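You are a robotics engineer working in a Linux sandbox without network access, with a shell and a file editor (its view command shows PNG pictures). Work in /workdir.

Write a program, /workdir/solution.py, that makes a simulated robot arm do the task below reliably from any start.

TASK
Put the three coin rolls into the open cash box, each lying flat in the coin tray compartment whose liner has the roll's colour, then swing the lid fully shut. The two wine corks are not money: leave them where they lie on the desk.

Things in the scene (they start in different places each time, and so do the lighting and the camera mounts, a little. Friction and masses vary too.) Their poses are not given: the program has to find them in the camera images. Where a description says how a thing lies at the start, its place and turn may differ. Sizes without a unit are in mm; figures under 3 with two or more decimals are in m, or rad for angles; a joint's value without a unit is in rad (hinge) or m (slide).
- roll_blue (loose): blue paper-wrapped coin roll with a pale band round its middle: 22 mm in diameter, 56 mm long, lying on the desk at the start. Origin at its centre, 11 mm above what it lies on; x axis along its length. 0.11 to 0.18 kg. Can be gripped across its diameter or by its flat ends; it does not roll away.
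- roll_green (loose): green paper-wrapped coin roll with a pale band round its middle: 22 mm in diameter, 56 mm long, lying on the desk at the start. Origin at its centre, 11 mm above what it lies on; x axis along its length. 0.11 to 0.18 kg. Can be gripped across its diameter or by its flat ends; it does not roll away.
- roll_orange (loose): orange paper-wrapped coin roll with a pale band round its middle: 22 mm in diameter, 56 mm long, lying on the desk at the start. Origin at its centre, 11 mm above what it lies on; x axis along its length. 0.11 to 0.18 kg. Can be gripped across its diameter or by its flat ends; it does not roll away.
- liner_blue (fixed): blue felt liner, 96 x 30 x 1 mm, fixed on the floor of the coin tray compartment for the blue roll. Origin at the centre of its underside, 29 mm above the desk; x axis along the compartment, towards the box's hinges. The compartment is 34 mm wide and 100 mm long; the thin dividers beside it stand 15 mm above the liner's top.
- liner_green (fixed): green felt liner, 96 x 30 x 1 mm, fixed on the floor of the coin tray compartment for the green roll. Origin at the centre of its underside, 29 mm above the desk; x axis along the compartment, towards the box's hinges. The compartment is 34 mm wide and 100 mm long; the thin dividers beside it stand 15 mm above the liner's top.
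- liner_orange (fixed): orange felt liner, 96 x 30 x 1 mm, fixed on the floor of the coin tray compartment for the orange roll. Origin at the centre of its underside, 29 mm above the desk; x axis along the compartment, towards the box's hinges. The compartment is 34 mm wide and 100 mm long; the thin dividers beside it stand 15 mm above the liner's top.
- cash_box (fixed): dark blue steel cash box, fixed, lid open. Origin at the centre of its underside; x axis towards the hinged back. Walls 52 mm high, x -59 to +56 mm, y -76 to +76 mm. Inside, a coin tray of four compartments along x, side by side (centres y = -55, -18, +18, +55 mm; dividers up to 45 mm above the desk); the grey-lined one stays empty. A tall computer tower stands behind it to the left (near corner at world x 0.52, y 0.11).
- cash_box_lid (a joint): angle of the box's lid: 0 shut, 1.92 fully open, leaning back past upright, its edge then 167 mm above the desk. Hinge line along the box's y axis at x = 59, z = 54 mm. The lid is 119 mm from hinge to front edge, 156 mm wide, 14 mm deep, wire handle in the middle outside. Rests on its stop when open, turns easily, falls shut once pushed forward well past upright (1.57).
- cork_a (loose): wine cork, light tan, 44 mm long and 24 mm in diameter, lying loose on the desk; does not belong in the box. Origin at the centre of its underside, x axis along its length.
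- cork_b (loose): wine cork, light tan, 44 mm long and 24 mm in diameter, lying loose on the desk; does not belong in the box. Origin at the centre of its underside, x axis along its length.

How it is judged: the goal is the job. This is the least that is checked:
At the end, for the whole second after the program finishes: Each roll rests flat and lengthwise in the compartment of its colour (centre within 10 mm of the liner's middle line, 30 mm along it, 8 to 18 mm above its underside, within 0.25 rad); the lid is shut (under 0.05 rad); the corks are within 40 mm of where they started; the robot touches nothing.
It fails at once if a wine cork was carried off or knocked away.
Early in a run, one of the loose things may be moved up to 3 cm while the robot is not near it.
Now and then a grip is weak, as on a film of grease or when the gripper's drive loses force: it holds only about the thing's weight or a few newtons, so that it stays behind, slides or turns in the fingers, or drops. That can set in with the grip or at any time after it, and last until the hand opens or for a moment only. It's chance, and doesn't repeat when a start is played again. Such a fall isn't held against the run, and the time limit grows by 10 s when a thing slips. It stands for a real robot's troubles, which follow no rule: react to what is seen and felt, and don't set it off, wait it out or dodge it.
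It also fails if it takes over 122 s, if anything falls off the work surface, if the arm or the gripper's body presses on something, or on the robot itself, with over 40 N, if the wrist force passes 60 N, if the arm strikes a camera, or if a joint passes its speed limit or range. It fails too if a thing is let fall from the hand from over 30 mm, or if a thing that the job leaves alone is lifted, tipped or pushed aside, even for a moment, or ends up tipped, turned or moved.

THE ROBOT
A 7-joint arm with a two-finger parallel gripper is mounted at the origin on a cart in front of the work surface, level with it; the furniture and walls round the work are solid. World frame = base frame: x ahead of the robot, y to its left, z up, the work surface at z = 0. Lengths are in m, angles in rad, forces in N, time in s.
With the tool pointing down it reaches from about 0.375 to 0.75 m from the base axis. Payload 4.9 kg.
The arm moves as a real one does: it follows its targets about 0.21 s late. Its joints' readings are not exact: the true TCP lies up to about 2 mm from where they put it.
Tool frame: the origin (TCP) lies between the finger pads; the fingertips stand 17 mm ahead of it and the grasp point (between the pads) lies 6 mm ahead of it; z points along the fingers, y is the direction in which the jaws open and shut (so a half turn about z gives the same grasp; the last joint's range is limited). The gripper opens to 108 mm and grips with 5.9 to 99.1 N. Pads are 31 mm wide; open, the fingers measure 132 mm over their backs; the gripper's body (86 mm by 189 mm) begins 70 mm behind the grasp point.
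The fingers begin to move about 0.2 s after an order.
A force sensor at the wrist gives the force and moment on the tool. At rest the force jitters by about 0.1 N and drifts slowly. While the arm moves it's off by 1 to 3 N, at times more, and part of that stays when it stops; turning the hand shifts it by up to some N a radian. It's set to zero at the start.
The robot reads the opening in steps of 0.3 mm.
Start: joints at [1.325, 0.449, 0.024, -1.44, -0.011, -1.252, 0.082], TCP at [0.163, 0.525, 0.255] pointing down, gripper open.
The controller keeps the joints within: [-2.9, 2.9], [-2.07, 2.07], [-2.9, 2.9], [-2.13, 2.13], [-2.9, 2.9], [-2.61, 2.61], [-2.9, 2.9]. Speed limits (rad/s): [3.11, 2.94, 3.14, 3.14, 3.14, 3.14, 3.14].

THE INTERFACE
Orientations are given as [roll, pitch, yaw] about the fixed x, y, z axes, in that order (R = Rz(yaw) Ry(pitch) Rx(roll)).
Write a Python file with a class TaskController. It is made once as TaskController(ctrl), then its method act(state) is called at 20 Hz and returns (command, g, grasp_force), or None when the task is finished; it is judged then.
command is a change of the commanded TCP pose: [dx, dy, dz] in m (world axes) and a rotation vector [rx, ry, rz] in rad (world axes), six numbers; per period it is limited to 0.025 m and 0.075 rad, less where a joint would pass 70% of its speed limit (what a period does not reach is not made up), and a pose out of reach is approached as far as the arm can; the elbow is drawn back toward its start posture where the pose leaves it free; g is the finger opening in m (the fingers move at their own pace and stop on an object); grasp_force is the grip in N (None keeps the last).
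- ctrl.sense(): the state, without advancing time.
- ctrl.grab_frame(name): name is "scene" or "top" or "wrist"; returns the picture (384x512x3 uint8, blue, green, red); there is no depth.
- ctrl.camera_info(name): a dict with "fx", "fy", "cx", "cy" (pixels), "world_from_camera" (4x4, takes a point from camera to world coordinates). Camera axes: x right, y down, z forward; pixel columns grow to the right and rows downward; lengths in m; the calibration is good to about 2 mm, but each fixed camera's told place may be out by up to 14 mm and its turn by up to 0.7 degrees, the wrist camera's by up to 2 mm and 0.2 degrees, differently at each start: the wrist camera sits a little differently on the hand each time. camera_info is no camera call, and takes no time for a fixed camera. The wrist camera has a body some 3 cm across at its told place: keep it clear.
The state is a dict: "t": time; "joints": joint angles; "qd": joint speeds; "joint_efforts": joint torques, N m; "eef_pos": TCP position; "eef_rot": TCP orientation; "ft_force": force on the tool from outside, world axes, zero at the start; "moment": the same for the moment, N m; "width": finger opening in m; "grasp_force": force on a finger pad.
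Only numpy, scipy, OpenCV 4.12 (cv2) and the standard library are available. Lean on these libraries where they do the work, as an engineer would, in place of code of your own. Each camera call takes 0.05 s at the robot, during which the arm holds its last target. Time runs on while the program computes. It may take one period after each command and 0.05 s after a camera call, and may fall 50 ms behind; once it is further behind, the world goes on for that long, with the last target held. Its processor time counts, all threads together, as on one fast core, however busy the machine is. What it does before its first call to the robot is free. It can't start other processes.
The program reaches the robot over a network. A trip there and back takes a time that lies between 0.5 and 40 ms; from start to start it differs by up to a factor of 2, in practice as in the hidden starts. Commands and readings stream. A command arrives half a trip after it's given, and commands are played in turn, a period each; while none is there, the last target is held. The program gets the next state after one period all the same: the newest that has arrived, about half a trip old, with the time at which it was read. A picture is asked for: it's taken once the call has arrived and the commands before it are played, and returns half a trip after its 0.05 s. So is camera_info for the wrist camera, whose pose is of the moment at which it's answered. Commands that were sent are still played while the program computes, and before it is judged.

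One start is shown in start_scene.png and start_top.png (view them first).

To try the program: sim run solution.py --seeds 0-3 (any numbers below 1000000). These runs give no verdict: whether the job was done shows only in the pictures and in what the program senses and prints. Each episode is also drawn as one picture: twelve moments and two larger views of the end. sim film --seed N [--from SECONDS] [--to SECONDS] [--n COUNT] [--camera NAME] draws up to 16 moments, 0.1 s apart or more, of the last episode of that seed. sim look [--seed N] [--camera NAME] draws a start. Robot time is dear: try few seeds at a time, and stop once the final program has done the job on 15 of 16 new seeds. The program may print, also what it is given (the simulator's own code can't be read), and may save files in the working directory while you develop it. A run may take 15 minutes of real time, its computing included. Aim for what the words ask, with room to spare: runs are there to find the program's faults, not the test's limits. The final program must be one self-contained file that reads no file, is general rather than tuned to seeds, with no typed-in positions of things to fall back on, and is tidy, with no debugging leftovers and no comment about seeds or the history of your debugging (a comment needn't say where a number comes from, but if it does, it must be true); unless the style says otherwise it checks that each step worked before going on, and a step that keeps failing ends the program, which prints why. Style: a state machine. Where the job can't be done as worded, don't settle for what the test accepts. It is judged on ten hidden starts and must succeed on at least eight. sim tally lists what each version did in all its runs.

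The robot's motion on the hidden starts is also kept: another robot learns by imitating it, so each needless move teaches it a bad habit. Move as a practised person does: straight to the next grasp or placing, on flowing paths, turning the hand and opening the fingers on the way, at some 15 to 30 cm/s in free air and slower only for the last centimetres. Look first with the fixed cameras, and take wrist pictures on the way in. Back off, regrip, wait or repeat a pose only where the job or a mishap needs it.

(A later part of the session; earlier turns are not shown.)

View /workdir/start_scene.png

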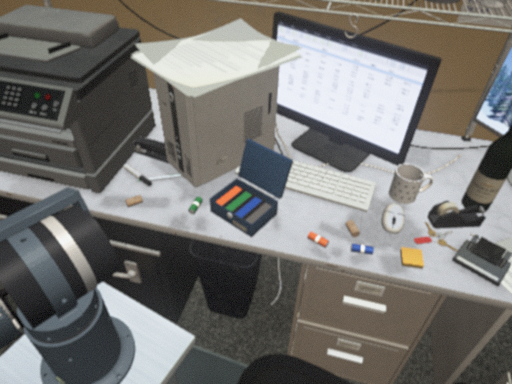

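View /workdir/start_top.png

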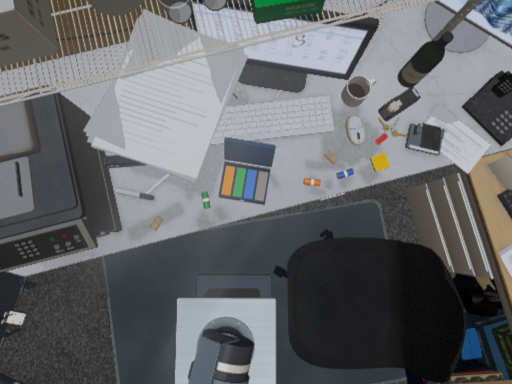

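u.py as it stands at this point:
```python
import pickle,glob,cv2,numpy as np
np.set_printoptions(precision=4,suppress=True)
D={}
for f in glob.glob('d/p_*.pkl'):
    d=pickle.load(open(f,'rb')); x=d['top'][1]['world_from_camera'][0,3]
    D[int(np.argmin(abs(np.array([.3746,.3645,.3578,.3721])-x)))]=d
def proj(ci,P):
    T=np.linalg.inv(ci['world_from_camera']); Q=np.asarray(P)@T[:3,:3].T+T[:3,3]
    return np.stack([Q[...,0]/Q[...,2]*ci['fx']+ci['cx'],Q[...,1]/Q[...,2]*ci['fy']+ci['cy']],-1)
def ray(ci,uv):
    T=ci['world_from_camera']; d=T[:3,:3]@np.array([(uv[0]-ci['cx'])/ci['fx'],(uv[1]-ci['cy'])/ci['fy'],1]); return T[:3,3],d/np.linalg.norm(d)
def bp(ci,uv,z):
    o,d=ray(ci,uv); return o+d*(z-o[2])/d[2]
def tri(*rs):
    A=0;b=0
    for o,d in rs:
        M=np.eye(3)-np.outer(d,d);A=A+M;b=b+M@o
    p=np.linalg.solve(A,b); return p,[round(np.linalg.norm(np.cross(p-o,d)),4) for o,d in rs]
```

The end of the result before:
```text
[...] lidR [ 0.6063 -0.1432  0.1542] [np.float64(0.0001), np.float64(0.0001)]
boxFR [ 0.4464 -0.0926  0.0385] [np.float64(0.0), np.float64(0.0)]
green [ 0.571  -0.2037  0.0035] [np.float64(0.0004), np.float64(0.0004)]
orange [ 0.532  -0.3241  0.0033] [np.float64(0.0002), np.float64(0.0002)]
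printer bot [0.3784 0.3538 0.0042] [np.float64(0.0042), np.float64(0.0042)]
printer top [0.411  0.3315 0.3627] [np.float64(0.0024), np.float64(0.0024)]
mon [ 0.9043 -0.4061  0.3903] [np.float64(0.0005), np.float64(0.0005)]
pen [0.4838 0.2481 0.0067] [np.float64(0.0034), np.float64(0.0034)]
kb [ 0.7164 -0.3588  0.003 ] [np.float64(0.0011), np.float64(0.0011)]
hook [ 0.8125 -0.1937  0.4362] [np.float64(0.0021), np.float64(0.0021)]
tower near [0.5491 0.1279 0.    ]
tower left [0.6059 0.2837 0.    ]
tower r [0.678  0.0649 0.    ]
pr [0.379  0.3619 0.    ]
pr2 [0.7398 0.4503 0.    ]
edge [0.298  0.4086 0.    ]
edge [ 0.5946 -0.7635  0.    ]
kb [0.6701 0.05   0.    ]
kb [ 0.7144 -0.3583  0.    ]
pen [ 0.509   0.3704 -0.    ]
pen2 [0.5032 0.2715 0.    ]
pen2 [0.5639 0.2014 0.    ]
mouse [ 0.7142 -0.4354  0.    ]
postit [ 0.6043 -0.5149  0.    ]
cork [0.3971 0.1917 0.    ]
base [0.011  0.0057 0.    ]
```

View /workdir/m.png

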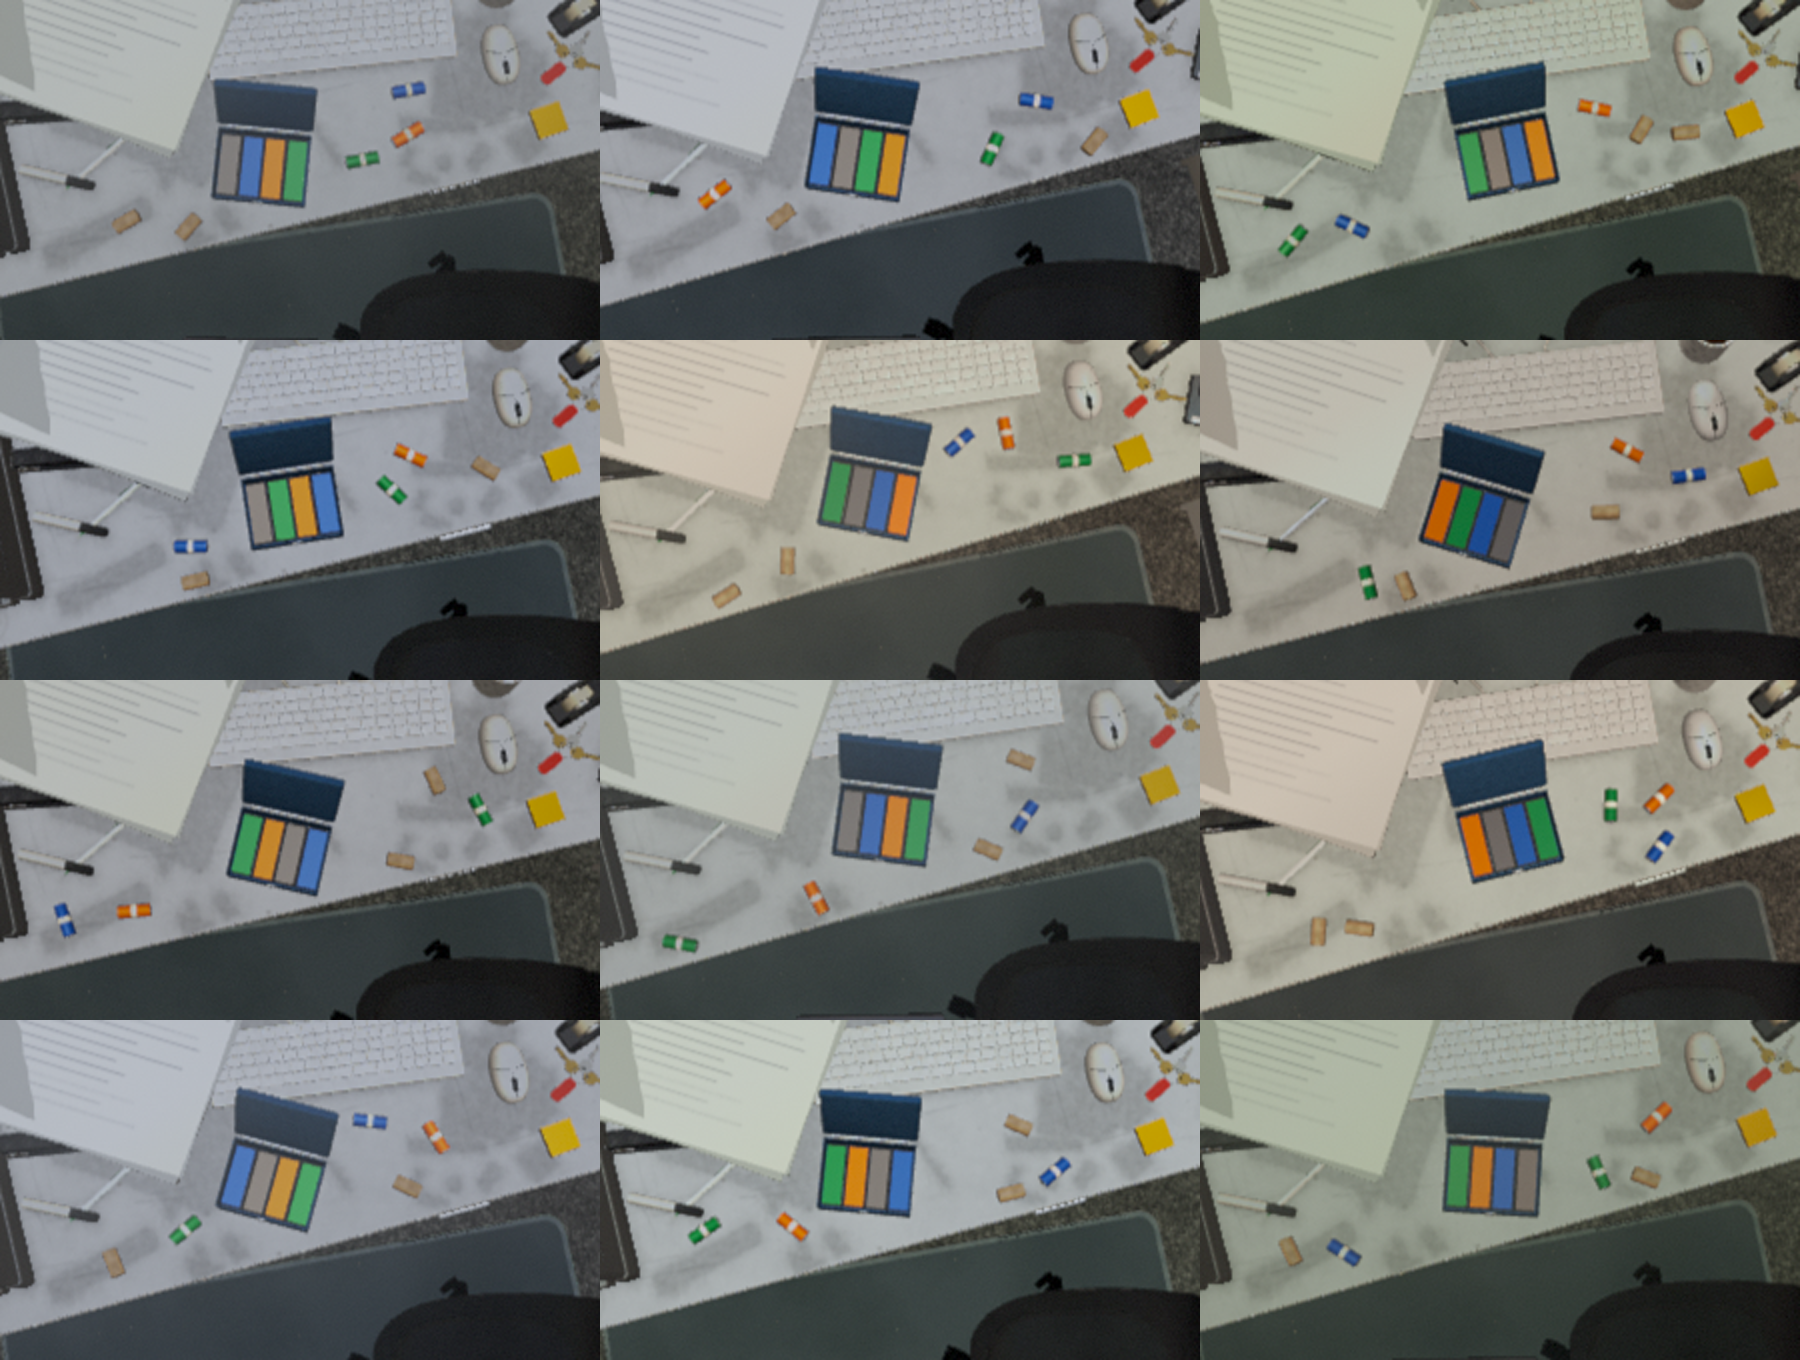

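```bash
cd /workdir; cat > probe2.py <<'E'
import numpy as np, cv2, pickle
from scipy.spatial.transform import Rotation as Rot
def down(y,t=(0,0,0)): return Rot.from_rotvec(t)*Rot.from_euler('xyz',[np.pi,0,y])
W=[((0.23,0.34,0.24),down(0.8),.108,25,1),((0.33,0.18,0.22),down(0.2),.108,25,1),((0.39,0.0,0.2),down(-0.6),.08,25,1),((0.47,-0.05,0.2),down(-1.85),.07,30,1),((0.46,-0.05,0.12),down(-1.85),.056,15,1),((0.46,-0.25,0.15),down(-1.1),.07,25,1),((0.53,-0.32,0.08),down(-1.2),.07,20,1),((0.53,-0.32,0.08),down(0.25),.07,30,1),((0.40,-0.2,0.15),down(0.45),.0,30,1),((0.40,-0.2,0.15),down(-1.1),.056,30,1),((0.40,-0.2,0.15),down(-2.7),.056,30,1)]
class TaskController:
    def __init__(s,ctrl):
        s.c=ctrl; s.g=s.run(); s.log=[]; s.shots=[]
    def run(s):
        p=s.st['eef_pos'].copy(); R=Rot.from_euler('xyz',s.st['eef_rot'])
        for q,Q,g,n,_ in W:
            dp=np.array(q)-p; dr=(Q*R.inv()).as_rotvec()
            u=np.linspace(0,1,n+1); u=np.diff(3*u**2-2*u**3)
            for k in u: yield np.r_[dp*k,dr*k],g,30
            p=np.array(q);R=Q
            for k in range(10): yield np.zeros(6),g,30
            d={'st':s.st}
            for nm in ('scene','top','wrist'): d[nm]=(s.c.grab_frame(nm),s.c.camera_info(nm))
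            s.shots.append(d); print(np.round(s.st['t'],2),np.round(s.st['eef_pos']-p,4),np.round(s.st['joints'],2),s.st['width'])
        pickle.dump((s.log,s.shots),open('d/e.pkl','wb'))
        yield None
    def act(s,st):
        s.st=st; r=next(s.g); s.log.append((st,r)); return r
E
sim run probe2.py --seeds 0; python3 -c "
from u import *
L,S=pickle.load(open('d/e.pkl','rb'))
for n in ('wrist','scene'):
    c=[s[n][0] for s in S]+[S[0][n][0]*0]
    cv2.imwrite(n+'.png',np.vstack([np.hstack(c[i:i+3]) for i in (0,3,6,9)]))
"
```

View /workdir/wrist.png

View /workdir/scene.png

```text
seed 0: ran (23.02 s)
  peaks (forces smoothed over 0.04 s; joint_speed as a share of its limit): {'wrist_N': 0.82, 'joint_speed': 0.42}
  printed:
    1.75 [-0.0003  0.0004 -0.0001] [ 1.22  0.22 -0.18 -1.83  0.05 -1.09  0.23] 0.107514
    3.68 [-0.0004  0.0006 -0.0003] [ 0.92  0.22 -0.36 -1.91  0.09 -1.02  0.32] 0.107514
    5.62 [0.0004 0.0007 0.0002] [ 0.5   0.32 -0.49 -1.88  0.18 -0.98  0.53] 0.079893
    7.8 [0.0001 0.0002 0.0002] [ 0.31  0.49 -0.47 -1.65  0.25 -1.06  1.61] 0.070092
    9.23 [0.0002 0.0001 0.0002] [ 0.2   0.53 -0.31 -1.81  0.21 -0.84  1.64] 0.056133
    11.17 [0.0002 0.0007 0.0001] [-0.39  0.52 -0.05 -1.66  0.03 -0.96  0.65] 0.070092
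    12.84 [0.0002 0.0002 0.0008] [-0.48  0.76  0.   -1.42 -0.   -0.96  0.72] 0.070092
    15.02 [-0.0001 -0.0001  0.0005] [-0.65  0.72  0.27 -1.5  -0.22 -0.96 -0.56] 0.070092
    17.19 [-0.0002 -0.     -0.0001] [-0.46  0.35  0.11 -1.93 -0.05 -0.87 -0.78] 0.000594
    19.37 [ 0.0001  0.0002 -0.0001] [-0.19  0.43 -0.24 -1.84  0.13 -0.88  0.6 ] 0.056133
    21.54 [0.0001 0.     0.0001] [-0.06  0.5  -0.44 -1.79  0.26 -0.91  2.05] 0.056133
seed 0 drawn, picture: /workdir/pics/film_5_0.png
1 run
```

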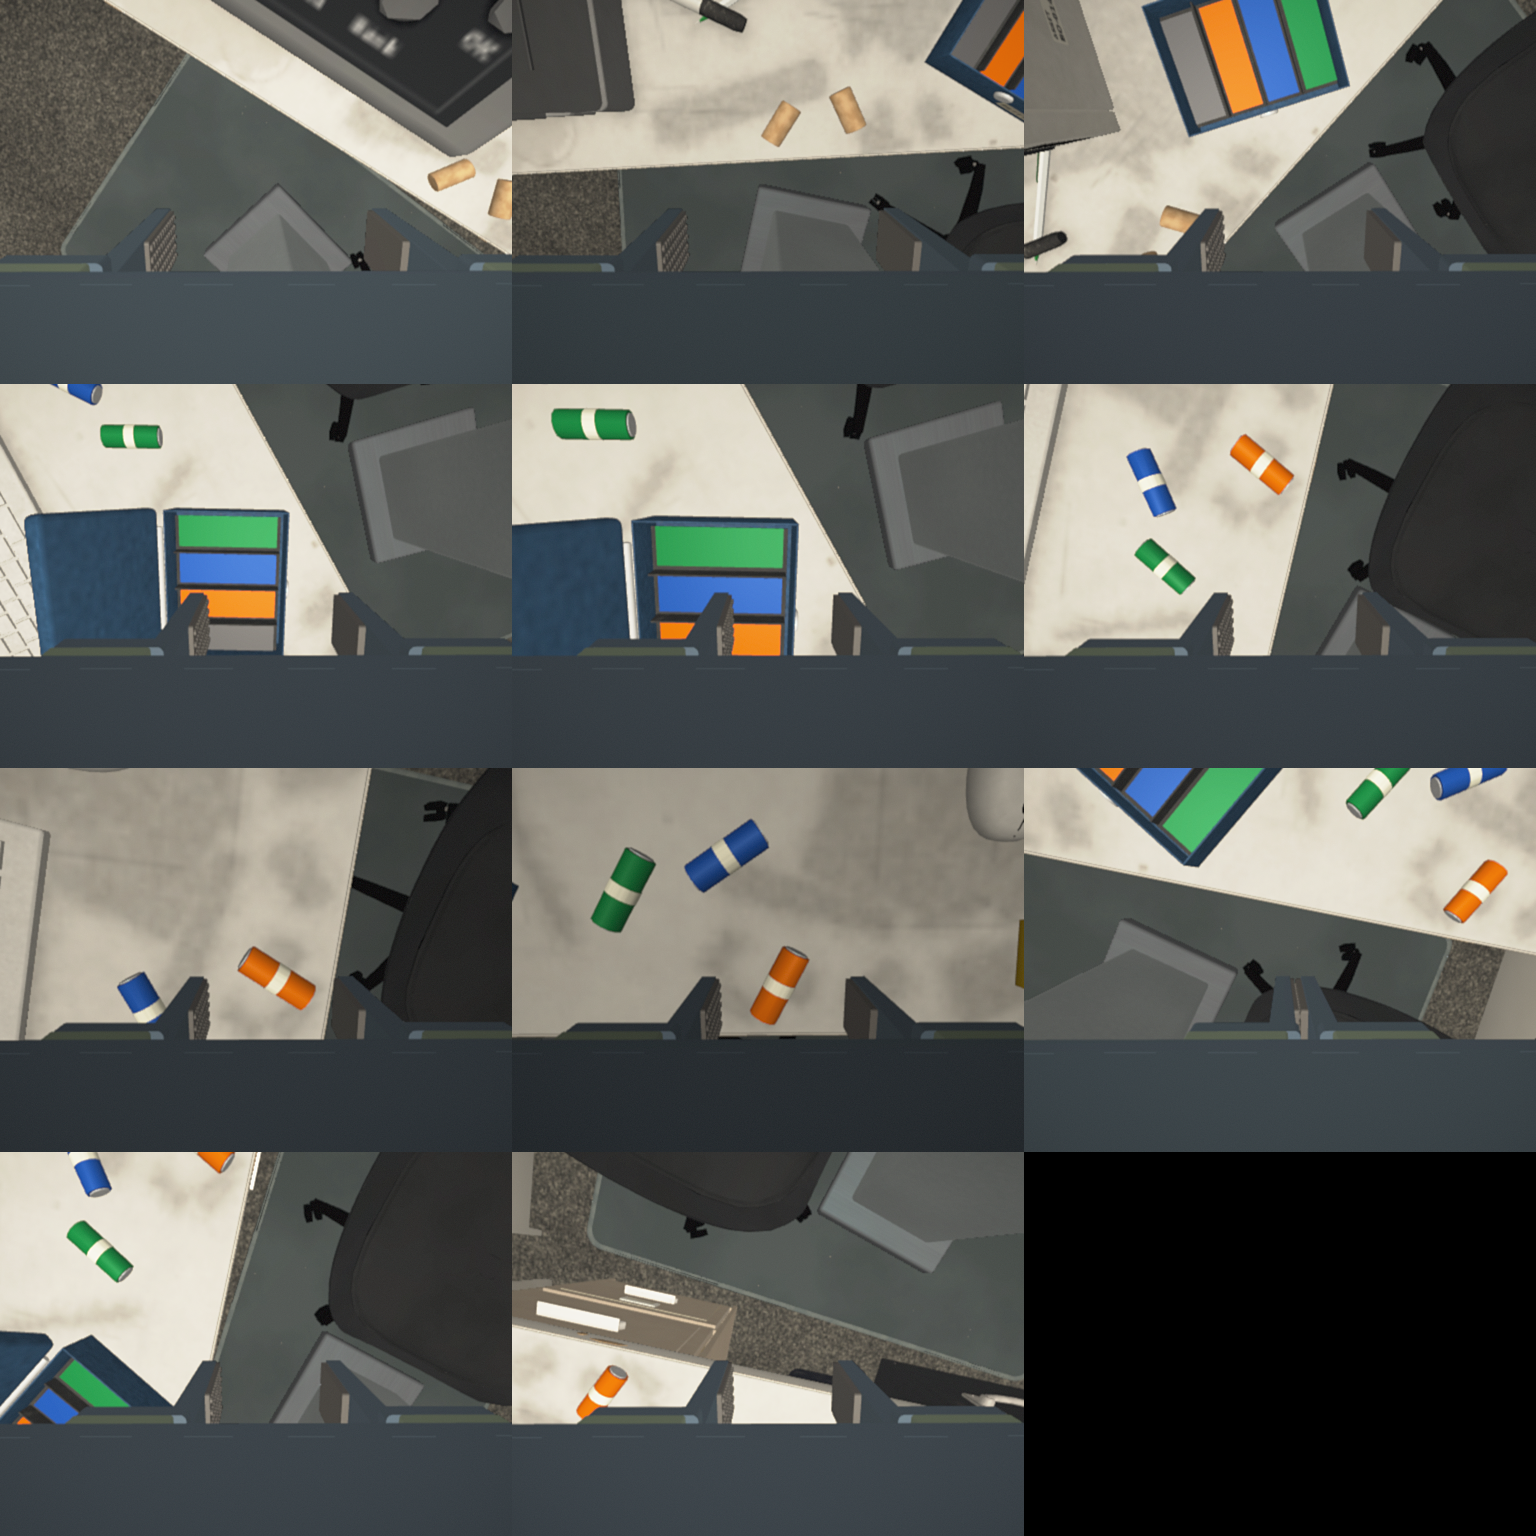

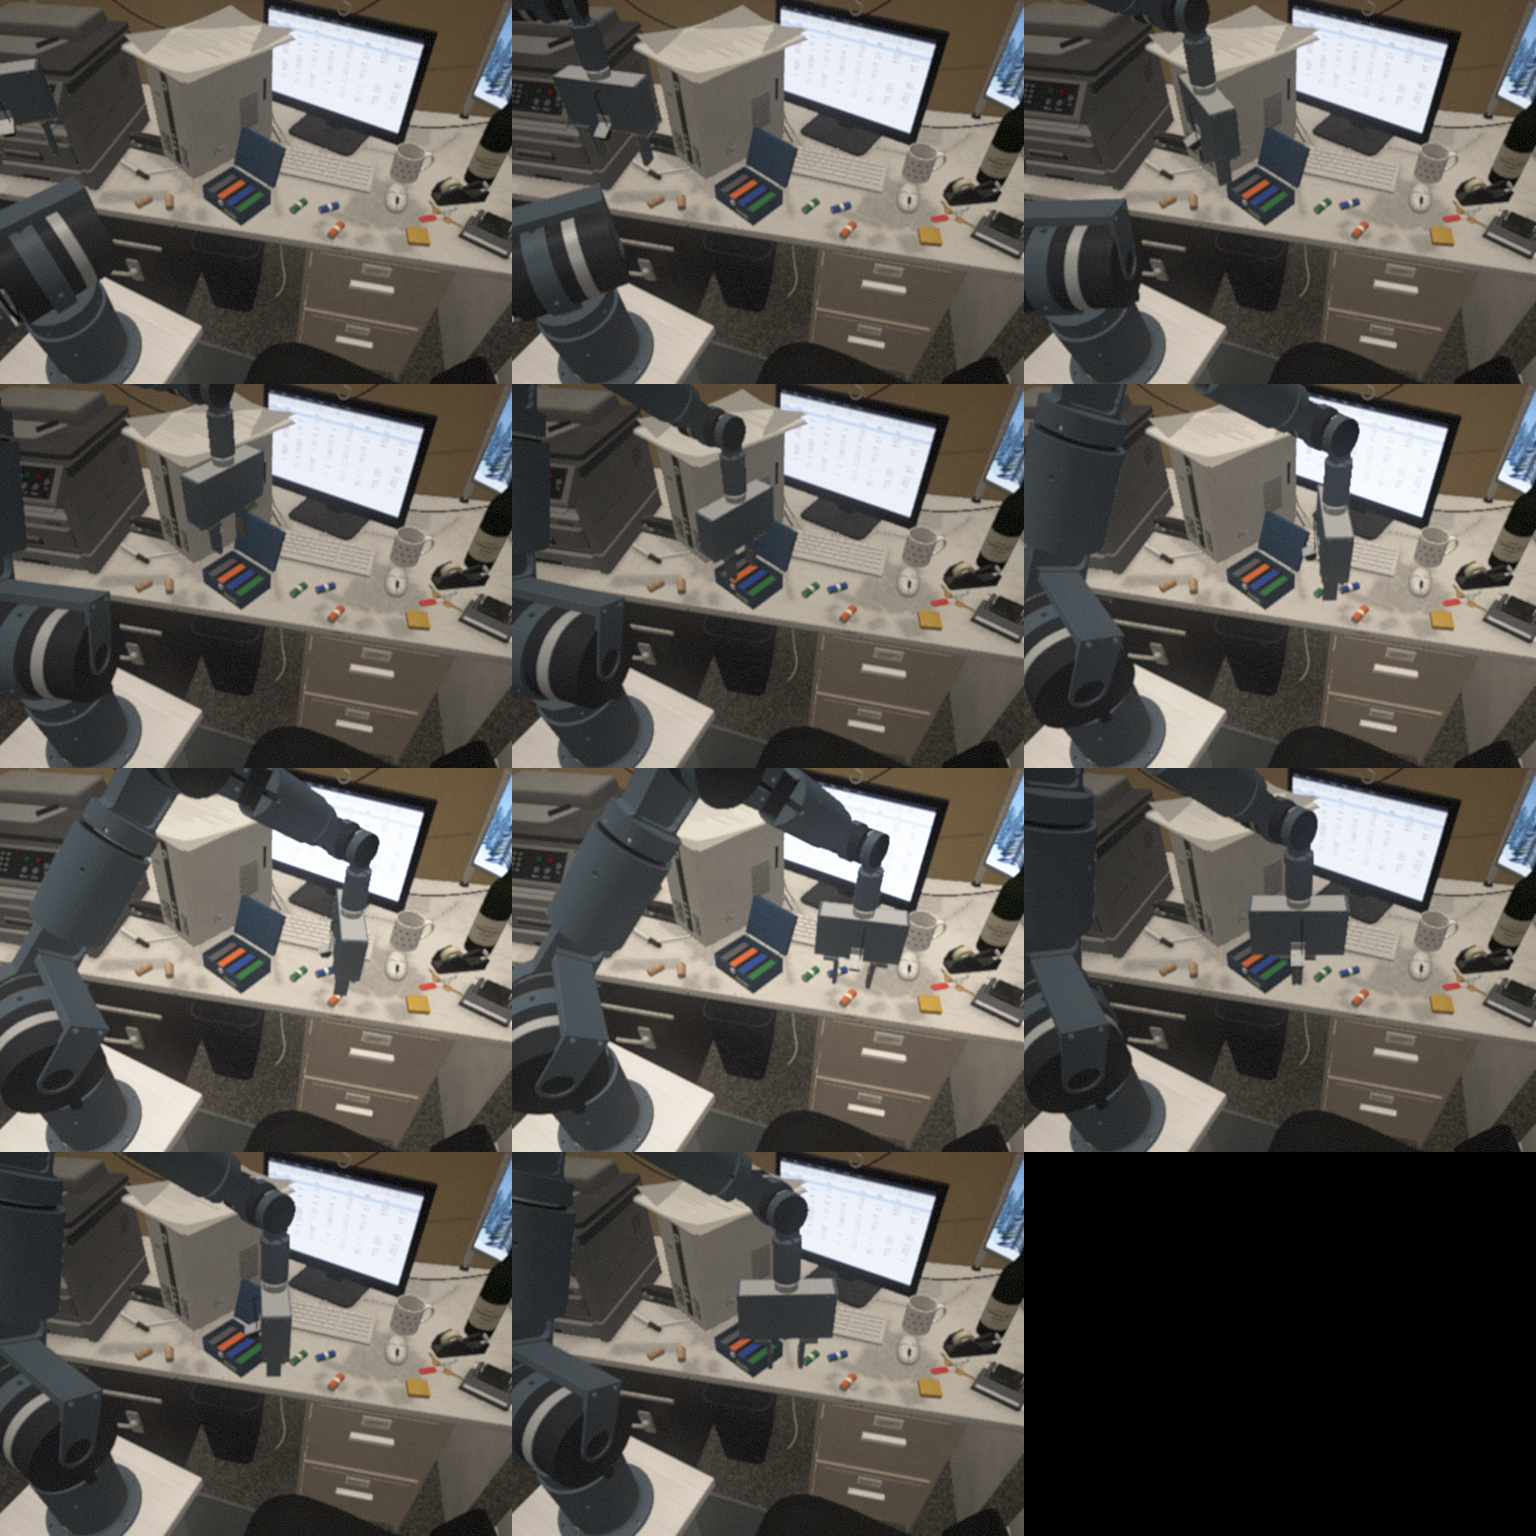

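```bash
cd /workdir; cat > k.py <<'E'
from u import *
from scipy.spatial.transform import Rotation as Rot
from scipy.optimize import least_squares
L,S=pickle.load(open('d/e.pkl','rb'))
Q=np.array([s['joints'] for s,r in L]);P=np.array([s['eef_pos'] for s,r in L]);E=Rot.from_euler('xyz',[s['eef_rot'] for s,r in L])
import itertools
best=[]
for sg in itertools.product((1,-1),repeat=3):
    R1=Rot.from_euler('ZY',np.c_[Q[:,0],Q[:,1]*sg[0]]);R2=R1*Rot.from_euler('ZY',np.c_[Q[:,2],Q[:,3]*sg[1]]);R3=R2*Rot.from_euler('ZYZ',np.c_[Q[:,4],Q[:,5]*sg[2],Q[:,6]])
    A=np.stack([np.tile([0,0,1.],(len(Q),1))]+[R.apply([0,0,1.]) for R in (R1,R2,R3)],-1).reshape(-1,4)
    x=np.linalg.lstsq(A,P.ravel(),rcond=None)[0];print(sg,x,np.abs(A@x-P.ravel()).max(),(R3.inv()*E)[[0,200]].as_rotvec().ravel())
C=P[0]+np.cumsum([r[0][:3] for s,r in L],0)
for i in range(175,215): print(round(L[i][0]['t'],3),C[i],P[i],L[i][0]['ft_force'],L[i][0]['width'])
print([round(s['width'],4) for s,r in L[305:335]])
out=[]
for i,ax in ((8,1),(10,1),(7,1),(9,0),(5,0)):
    s=S[i];R=Rot.from_euler('xyz',s['st']['eef_rot']).as_matrix();p=s['st']['eef_pos']
    a,z=np.meshgrid(np.arange(-.12,.12,.0007),np.arange(-.42,.04,.0007))
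    G=np.zeros(a.shape+(3,));G[...,ax]=a;G[...,2]=z
    uv=proj(s['scene'][1],G@R.T+p).astype('f4');im=cv2.remap(s['scene'][0],uv[...,0],uv[...,1],cv2.INTER_CUBIC)
    im=cv2.convertScaleAbs(im,alpha=1.8)
    for zz in np.arange(-.4,.01,.05): cv2.line(im,(0,int((zz+.42)/.0007)),(30,int((zz+.42)/.0007)),(0,0,255))
    for aa in np.arange(-.1,.11,.05): cv2.line(im,(int((aa+.12)/.0007),640),(int((aa+.12)/.0007),660),(0,0,255))
    out.append(im)
cv2.imwrite('a.png',np.hstack(out))
cv2.imwrite('b.png',cv2.convertScaleAbs(cv2.resize(np.vstack([S[4]['wrist'][0][100:300],S[3]['wrist'][0][100:300]]),None,fx=3,fy=3,interpolation=cv2.INTER_CUBIC),alpha=1.4))
E
python3 k.py
```

View /workdir/a.png

View /workdir/b.png

View /workdir/pics/film_5_0.png

```text
(1, 1, 1) [-0.7064  1.4889 -0.3314  0.6315] 0.19556778206896996 [-1.3618  0.0769  2.8301  1.1581 -1.0283 -2.7333]
(1, 1, -1) [-0.4208  0.882  -0.0213 -0.223 ] 0.19139451818170256 [ 3.0848 -0.2416  0.4063 -2.3901  1.9387  0.2912]
(1, -1, 1) [-0.0344  0.4282  0.3387  0.0229] 0.059728054319236334 [-2.9737  0.2433 -0.9835 -2.0295  1.5877 -1.7972]
(1, -1, -1) [2.408  0.4358 0.3602 2.429 ] 0.06041600290199922 [-0.     -0.     -3.1416  0.      0.      3.1416]
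(-1, 1, 1) [ 4.1901 -0.3444 -0.3977  3.9471] 0.1983054351320651 [-0.0006 -0.0002 -3.1416  0.0029 -0.002  -3.1416]
(-1, 1, -1) [ 0.0943 -0.3802 -0.5965  0.1941] 0.16110254220992729 [-2.9734  0.2434  0.9841  2.0311 -1.5888 -1.7943]
(-1, -1, 1) [ 0.8876 -1.1881 -0.207   0.4376] 0.3020079684994965 [-3.0845  0.2416  0.4069  2.3898 -1.9384  0.2946]
(-1, -1, -1) [ 1.5015 -2.5     0.4166 -1.325 ] 0.1373357030149845 [-1.3623  0.0767 -2.8297  1.1556 -1.0265  2.7349]
9.667 [ 0.46   -0.079   0.1244] [ 0.4602 -0.0527  0.1204] [-0.2296 -1.1529  0.5674] 0.058212
9.717 [ 0.46   -0.0883  0.1257] [ 0.4604 -0.0555  0.1207] [-0.8422 -0.6866 -0.7705] 0.063261
9.767 [ 0.46   -0.0983  0.1272] [ 0.4602 -0.0596  0.1213] [-0.3263  0.0635 -0.0327] 0.067716
9.817 [ 0.46   -0.1091  0.1289] [ 0.4598 -0.0651  0.122 ] [-0.0152 -0.4285 -0.876 ] 0.069201
9.867 [ 0.46   -0.1204  0.1306] [ 0.4597 -0.0717  0.1229] [-0.8935 -0.6869 -0.4206] 0.069795
9.917 [ 0.46   -0.1321  0.1323] [ 0.4598 -0.0795  0.1241] [-0.5025  0.2208 -1.2399] 0.069795
9.967 [ 0.46   -0.144   0.1341] [ 0.46   -0.0882  0.1254] [-2.2941  0.2562 -1.3611] 0.070092
10.017 [ 0.46   -0.156   0.1359] [ 0.4601 -0.0978  0.1269] [-0.7184  0.7669 -1.7729] 0.070092
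10.067 [ 0.46   -0.1679  0.1377] [ 0.4601 -0.1082  0.1285] [ 0.0614  0.4483 -1.4604] 0.070092
10.117 [ 0.46   -0.1796  0.1394] [ 0.4602 -0.119   0.1301] [ 1.1868 -1.0098 -1.7761] 0.070092
10.167 [ 0.46   -0.1909  0.1411] [ 0.4603 -0.1303  0.1318] [-0.8989  0.8461 -0.7358] 0.070092
10.217 [ 0.46   -0.2017  0.1428] [ 0.4604 -0.1419  0.1335] [-1.6541 -0.112  -0.0929] 0.070092
10.267 [ 0.46   -0.2117  0.1443] [ 0.4604 -0.1536  0.1353] [-1.6816 -1.5641 -1.1255] 0.070092
10.317 [ 0.46   -0.221   0.1456] [ 0.4604 -0.1653  0.1373] [-0.2191 -2.2651 -0.2573] 0.070092
10.367 [ 0.46   -0.2292  0.1469] [ 0.4605 -0.1767  0.1393] [ 0.4403 -2.7188 -1.2322] 0.070092
10.417 [ 0.46   -0.2363  0.1479] [ 0.4606 -0.1878  0.1412] [-0.0908 -0.7132  0.8024] 0.070092
10.467 [ 0.46   -0.2421  0.1488] [ 0.4605 -0.1985  0.1429] [ 1.0075 -0.6639 -0.197 ] 0.070092
10.517 [ 0.46   -0.2464  0.1495] [ 0.4604 -0.2084  0.1443] [ 0.247  -2.3567  0.2461] 0.070092
10.567 [ 0.46   -0.2491  0.1499] [ 0.4603 -0.2176  0.1456] [ 0.203  -2.3254  0.2989] 0.070092
10.617 [ 0.46 -0.25  0.15] [ 0.4602 -0.2258  0.1468] [ 0.7562 -2.8674 -0.1348] 0.070092
10.667 [ 0.46 -0.25  0.15] [ 0.46   -0.2329  0.1478] [ 1.0879 -2.6734  1.4803] 0.070092
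10.717 [ 0.46 -0.25  0.15] [ 0.4599 -0.2387  0.1486] [ 0.2345 -2.4483  1.6803] 0.070092
10.767 [ 0.46 -0.25  0.15] [ 0.4597 -0.2431  0.1492] [-0.7503 -2.4539  0.517 ] 0.070092
10.817 [ 0.46 -0.25  0.15] [ 0.4596 -0.246   0.1496] [-0.2393 -2.7384  0.1102] 0.070092
10.867 [ 0.46 -0.25  0.15] [ 0.4595 -0.2478  0.1499] [-0.5337 -1.89    0.054 ] 0.070092
10.917 [ 0.46 -0.25  0.15] [ 0.4596 -0.2487  0.1501] [ 0.4885 -1.4788 -0.1726] 0.070092
10.967 [ 0.46 -0.25  0.15] [ 0.4598 -0.249   0.1502] [ 0.2802 -0.9709 -0.3153] 0.070092
11.017 [ 0.46 -0.25  0.15] [ 0.4599 -0.2491  0.1502] [ 0.3538 -1.1534 -0.2031] 0.070092
11.067 [ 0.46 -0.25  0.15] [ 0.4601 -0.2492  0.1502] [ 0.3421 -0.9671 -0.3585] 0.070092
11.117 [ 0.46 -0.25  0.15] [ 0.4602 -0.2492  0.1502] [-0.0494 -1.2158 -0.3453] 0.070092
11.167 [ 0.4605 -0.2505  0.1495] [ 0.4602 -0.2493  0.1501] [-0.1669 -0.975  -0.3811] 0.070092
11.392 [ 0.462 -0.252  0.148] [ 0.4601 -0.2497  0.1501] [-0.0962 -1.1259 -0.3123] 0.070092
11.442 [ 0.4643 -0.2543  0.1457] [ 0.4601 -0.2498  0.15  ] [-0.1122 -1.1712 -0.5485] 0.070092
11.492 [ 0.4673 -0.2573  0.1427] [ 0.4602 -0.25    0.15  ] [-0.304  -0.7939 -0.6431] 0.070092
11.542 [ 0.4709 -0.2609  0.1391] [ 0.4607 -0.2504  0.1497] [-0.1921 -1.0867 -0.3924] 0.070092
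11.592 [ 0.4751 -0.2651  0.1349] [ 0.4616 -0.2514  0.1489] [-0.5143 -0.3978  0.3737] 0.070092
11.642 [ 0.4797 -0.2697  0.1303] [ 0.4633 -0.2529  0.1475] [-0.3409 -1.2032  1.6309] 0.070092
11.692 [ 0.4846 -0.2746  0.1254] [ 0.4657 -0.2553  0.1453] [-0.4138 -1.7572  1.2696] 0.070092
11.742 [ 0.4898 -0.2798  0.1202] [ 0.4686 -0.2582  0.1424] [ 0.3796 -2.5139  0.5591] 0.070092
11.792 [ 0.495 -0.285  0.115] [ 0.4721 -0.2617  0.1388] [-0.6975 -1.3042  0.5939] 0.070092
[0.0006, 0.0006, 0.0006, 0.0006, 0.0006, 0.0006, 0.0006, 0.0006, 0.0006, 0.0006, 0.0006, 0.0006, 0.0006, 0.0006, 0.0006, 0.0027, 0.0077, 0.0137, 0.0202, 0.0267, 0.0333, 0.0398, 0.0463, 0.0523, 0.0546, 0.0555, 0.0558, 0.0558, 0.0558, 0.0561]
```

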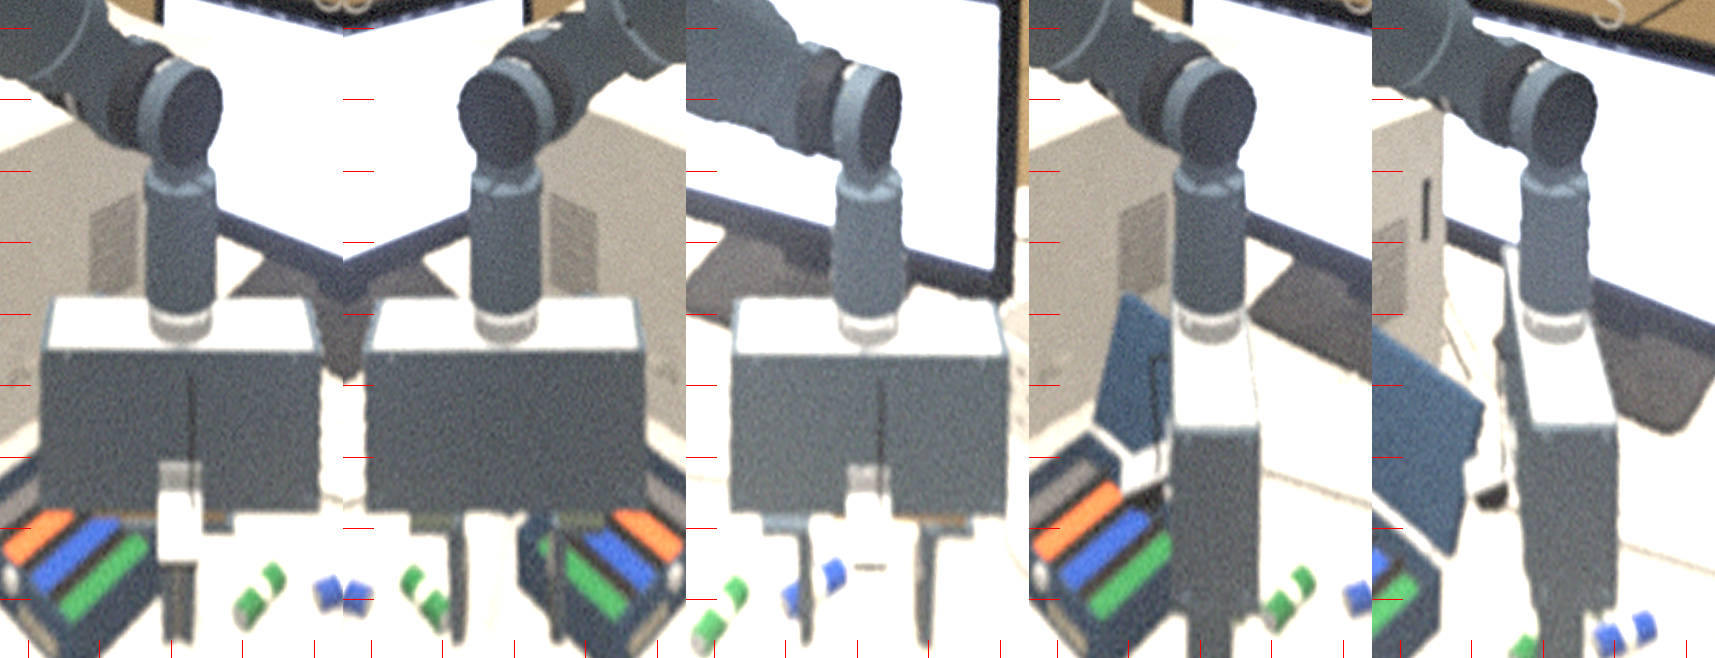

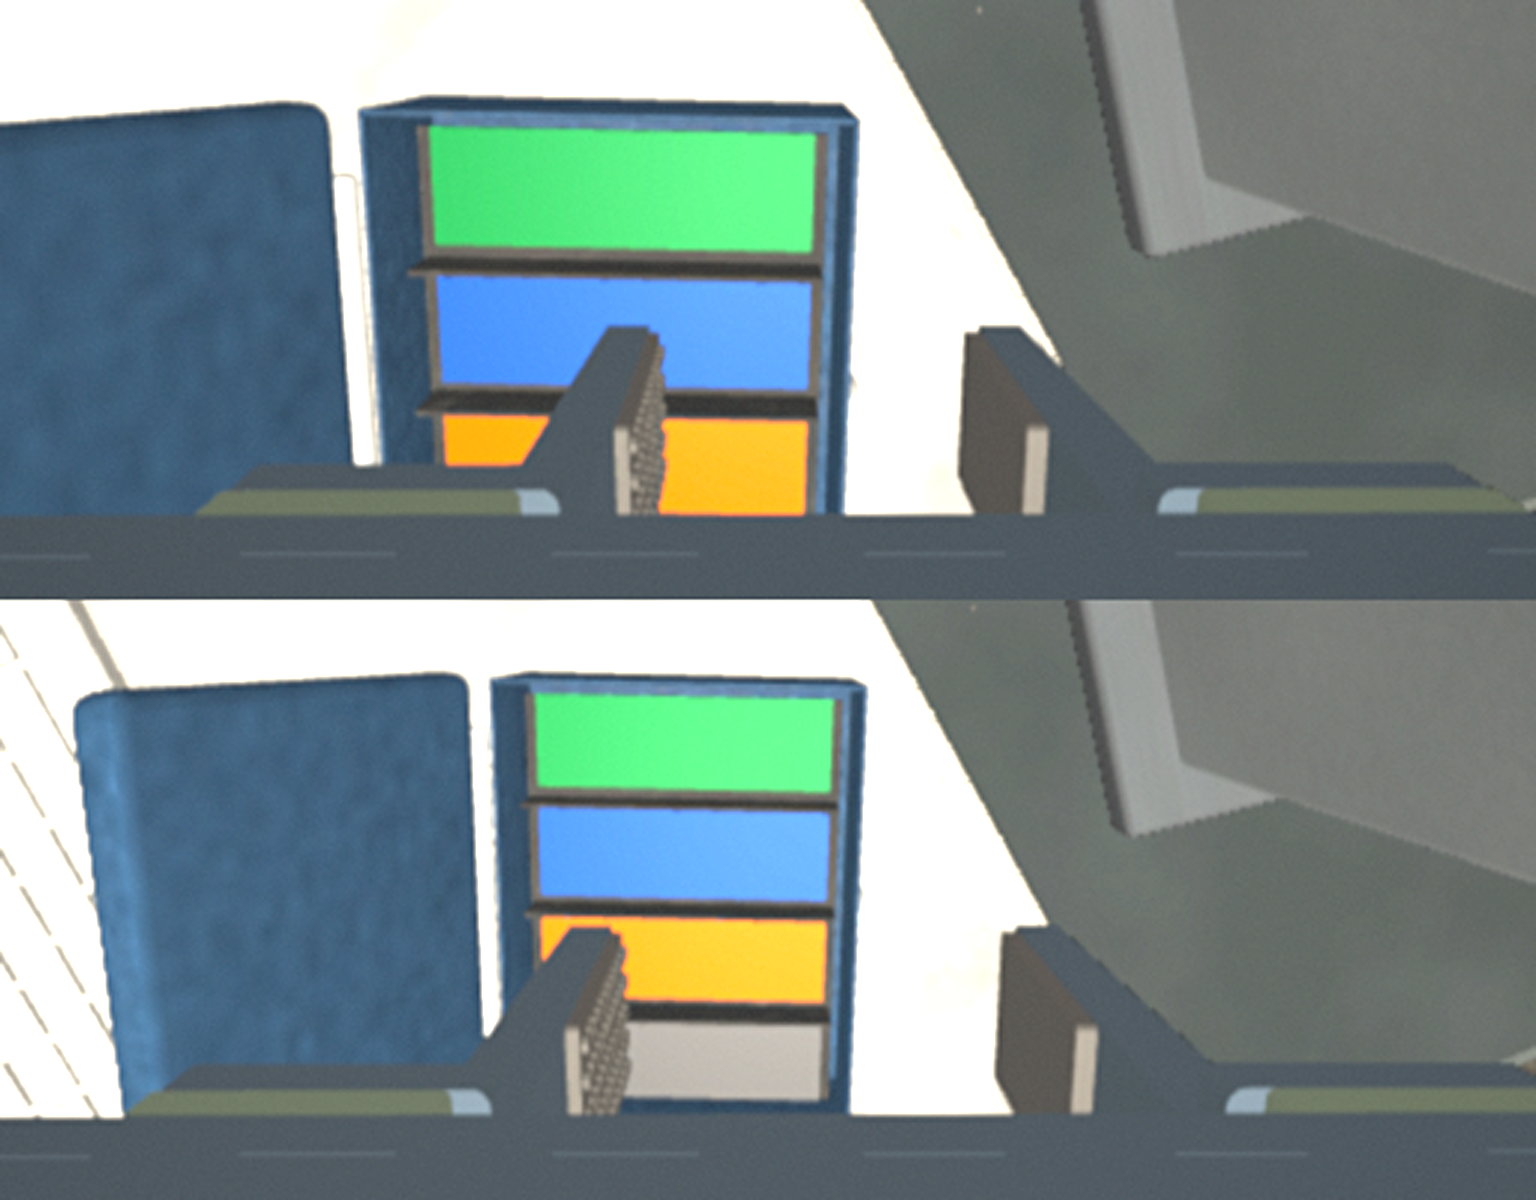

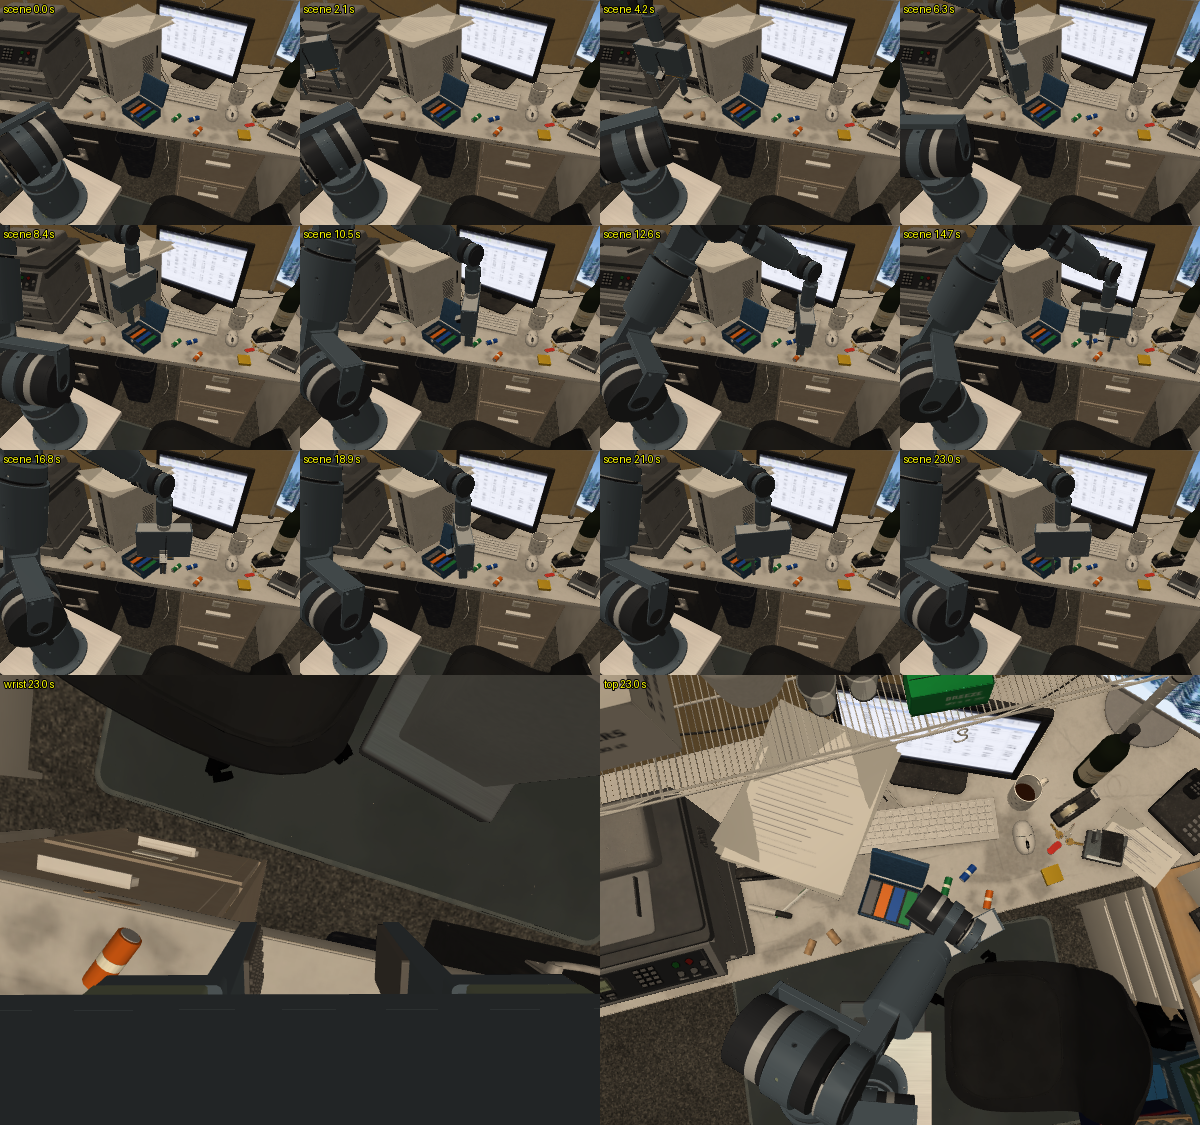

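```bash
cd /workdir; cat > k.py <<'E'
from u import *
from scipy.spatial.transform import Rotation as Rot
L,S=pickle.load(open('d/e.pkl','rb'))
Q=np.array([s['joints'] for s,r in L]);P=np.array([s['eef_pos'] for s,r in L])
Rs=[Rot.identity(len(Q))]
for i,(a,sg) in enumerate(zip('zyzyzyz',(1,1,1,-1,1,-1,1))): Rs.append(Rs[-1]*Rot.from_euler(a,Q[:,i]*sg))
cols=[(0,2),(2,2),(2,1),(3,0),(3,1),(4,0),(4,2),(5,1),(5,0)]
A=np.stack([Rs[i].as_matrix()[:,:,k] for i,k in cols],-1).reshape(-1,len(cols))
x=np.linalg.lstsq(A,P.ravel(),rcond=None)[0];print(list(zip(cols,x.round(4))),np.abs(A@x-P.ravel()).max())
out=[]
for i in (2,3,4,8):
    s=S[i];p=s['st']['eef_pos'];az=np.arctan2(p[1],p[0]);R=Rot.from_euler('z',az).as_matrix()
    y,x=np.meshgrid(np.arange(.15,-.15,-.0007),np.arange(.15,-.25,-.0007))
    G=np.stack([x,y,x*0+.35],-1)
    uv=proj(s['top'][1],G@R.T+p).astype('f4');im=cv2.remap(s['top'][0],uv[...,0],uv[...,1],cv2.INTER_CUBIC)
    im=cv2.convertScaleAbs(im,alpha=1.4)
    for a in np.arange(0,.3,.05):
      for b in np.arange(0,.4,.05): cv2.circle(im,(int(a/.0007),int(b/.0007)),4 if abs(a-.15)+abs(b-.15)<.01 else 1,(0,0,255),-1)
    out.append(im)
cv2.imwrite('a.png',np.hstack(out))
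s=S[4];R=Rot.from_euler('xyz',s['st']['eef_rot']).as_matrix();T=np.eye(4);T[:3,:3]=R;T[:3,3]=s['st']['eef_pos']
ci=dict(s['wrist'][1]);ci['world_from_camera']=np.linalg.inv(T)@ci['world_from_camera'];print(ci)
f=lambda u,v:((u-1)/3,(v-1)/3+100)
for n,uv,z in [('tipL back',(609,327),.017),('tipL',(657,333),.017),('tipR pad',(965,335),.017),('tipR back',(1018,327),.017),('tipR far',(959,476),.017),('body',(800,515),-.064)]: print(n,bp(ci,f(*uv),z))
for n,uv in [('root',(1155,462)),('carr',(1450,463)),('padtop',(1028,427))]:
    o,d=ray(ci,f(*uv));print(n,o+d*(.016-o[0])/d[0])
W=S[2]['wrist'][1];print('tower',bp(W,(96,130),0),bp(W,(50,0),0),bp(W,(0,151),0))
W=S[1]['wrist'][1];print('printer',bp(W,(122,108),0),bp(W,(112,0),0),'pen',bp(W,(232,25),.008),bp(W,(180,2),.008), 'edge',bp(W,(0,174),0),bp(W,(511,148),0))
W=S[0]['wrist'][1];print('printer',bp(W,(455,155),0),bp(W,(205,0),0))
W=S[4]['wrist'][1]
for n,uv,z in [('lin back',(431,128),.03),('lin front',(815,135),.03),('wall back',(360,112),.052),('wall front',(858,122),.052),('wall in',(840,128),.052),('floor front',(827,135),.029),('floor back',(419,128),.029),('div',(409,272),.045)]: print(n,Rot.from_euler('z',.28).apply(bp(W,f(*uv),z)))
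W=S[6]['wrist'][1];print('kb',bp(W,(49,64),0),bp(W,(28,270),0))
E
python3 k.py
```

View /workdir/a.png

```text
[((0, 2), np.float64(-0.0432)), ((2, 2), np.float64(0.4593)), ((2, 1), np.float64(0.0834)), ((3, 0), np.float64(0.0005)), ((3, 1), np.float64(-0.0726)), ((4, 0), np.float64(-0.0002)), ((4, 2), np.float64(0.3648)), ((5, 1), np.float64(-0.0505)), ((5, 0), np.float64(0.0002))] 0.0008647516586822723
{'fx': 349.1735521025249, 'fy': 349.1735521025249, 'cx': 253.47609971616376, 'cy': 188.70474046867727, 'world_from_camera': array([[ 0.0004, -0.9739, -0.2272,  0.0699],
       [ 1.    ,  0.0007, -0.001 , -0.0097],
       [ 0.0011, -0.2272,  0.9739, -0.1727],
       [ 0.    ,  0.    ,  0.    ,  1.    ]])}
tipL back [ 0.014  -0.0387  0.017 ]
tipL [ 0.0128 -0.0296  0.017 ]
tipR pad [0.0125 0.0285 0.017 ]
tipR back [0.0141 0.0384 0.017 ]
tipR far [-0.0162  0.0286  0.017 ]
body [ 0.0158 -0.0055 -0.064 ]
root [ 0.016   0.0397 -0.0497]
carr [ 0.016   0.0767 -0.0499]
padtop [ 0.016   0.0266 -0.038 ]
tower [0.5282 0.1199 0.    ] [0.6497 0.0758 0.    ] [0.5691 0.2193 0.    ]
printer [0.3669 0.3453 0.    ] [0.4724 0.3678 0.    ] pen [0.4721 0.2419 0.008 ] [0.4827 0.2972 0.008 ] edge [0.2657 0.4736 0.    ] [ 0.4104 -0.0881  0.    ]
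printer [0.4045 0.1915 0.    ] [0.3122 0.5148 0.    ]
lin back [0.5487 0.035  0.03  ]
lin front [0.4527 0.0367 0.03  ]
wall back [0.5577 0.0293 0.052 ]
wall front [0.444  0.0314 0.052 ]
wall in [0.4481 0.0328 0.052 ]
floor front [0.4496 0.0368 0.029 ]
floor back [0.552  0.0351 0.029 ]
div [0.5518 0.0685 0.045 ]
kb [ 0.7066 -0.3575  0.    ] [ 0.6852 -0.2007  0.    ]
```

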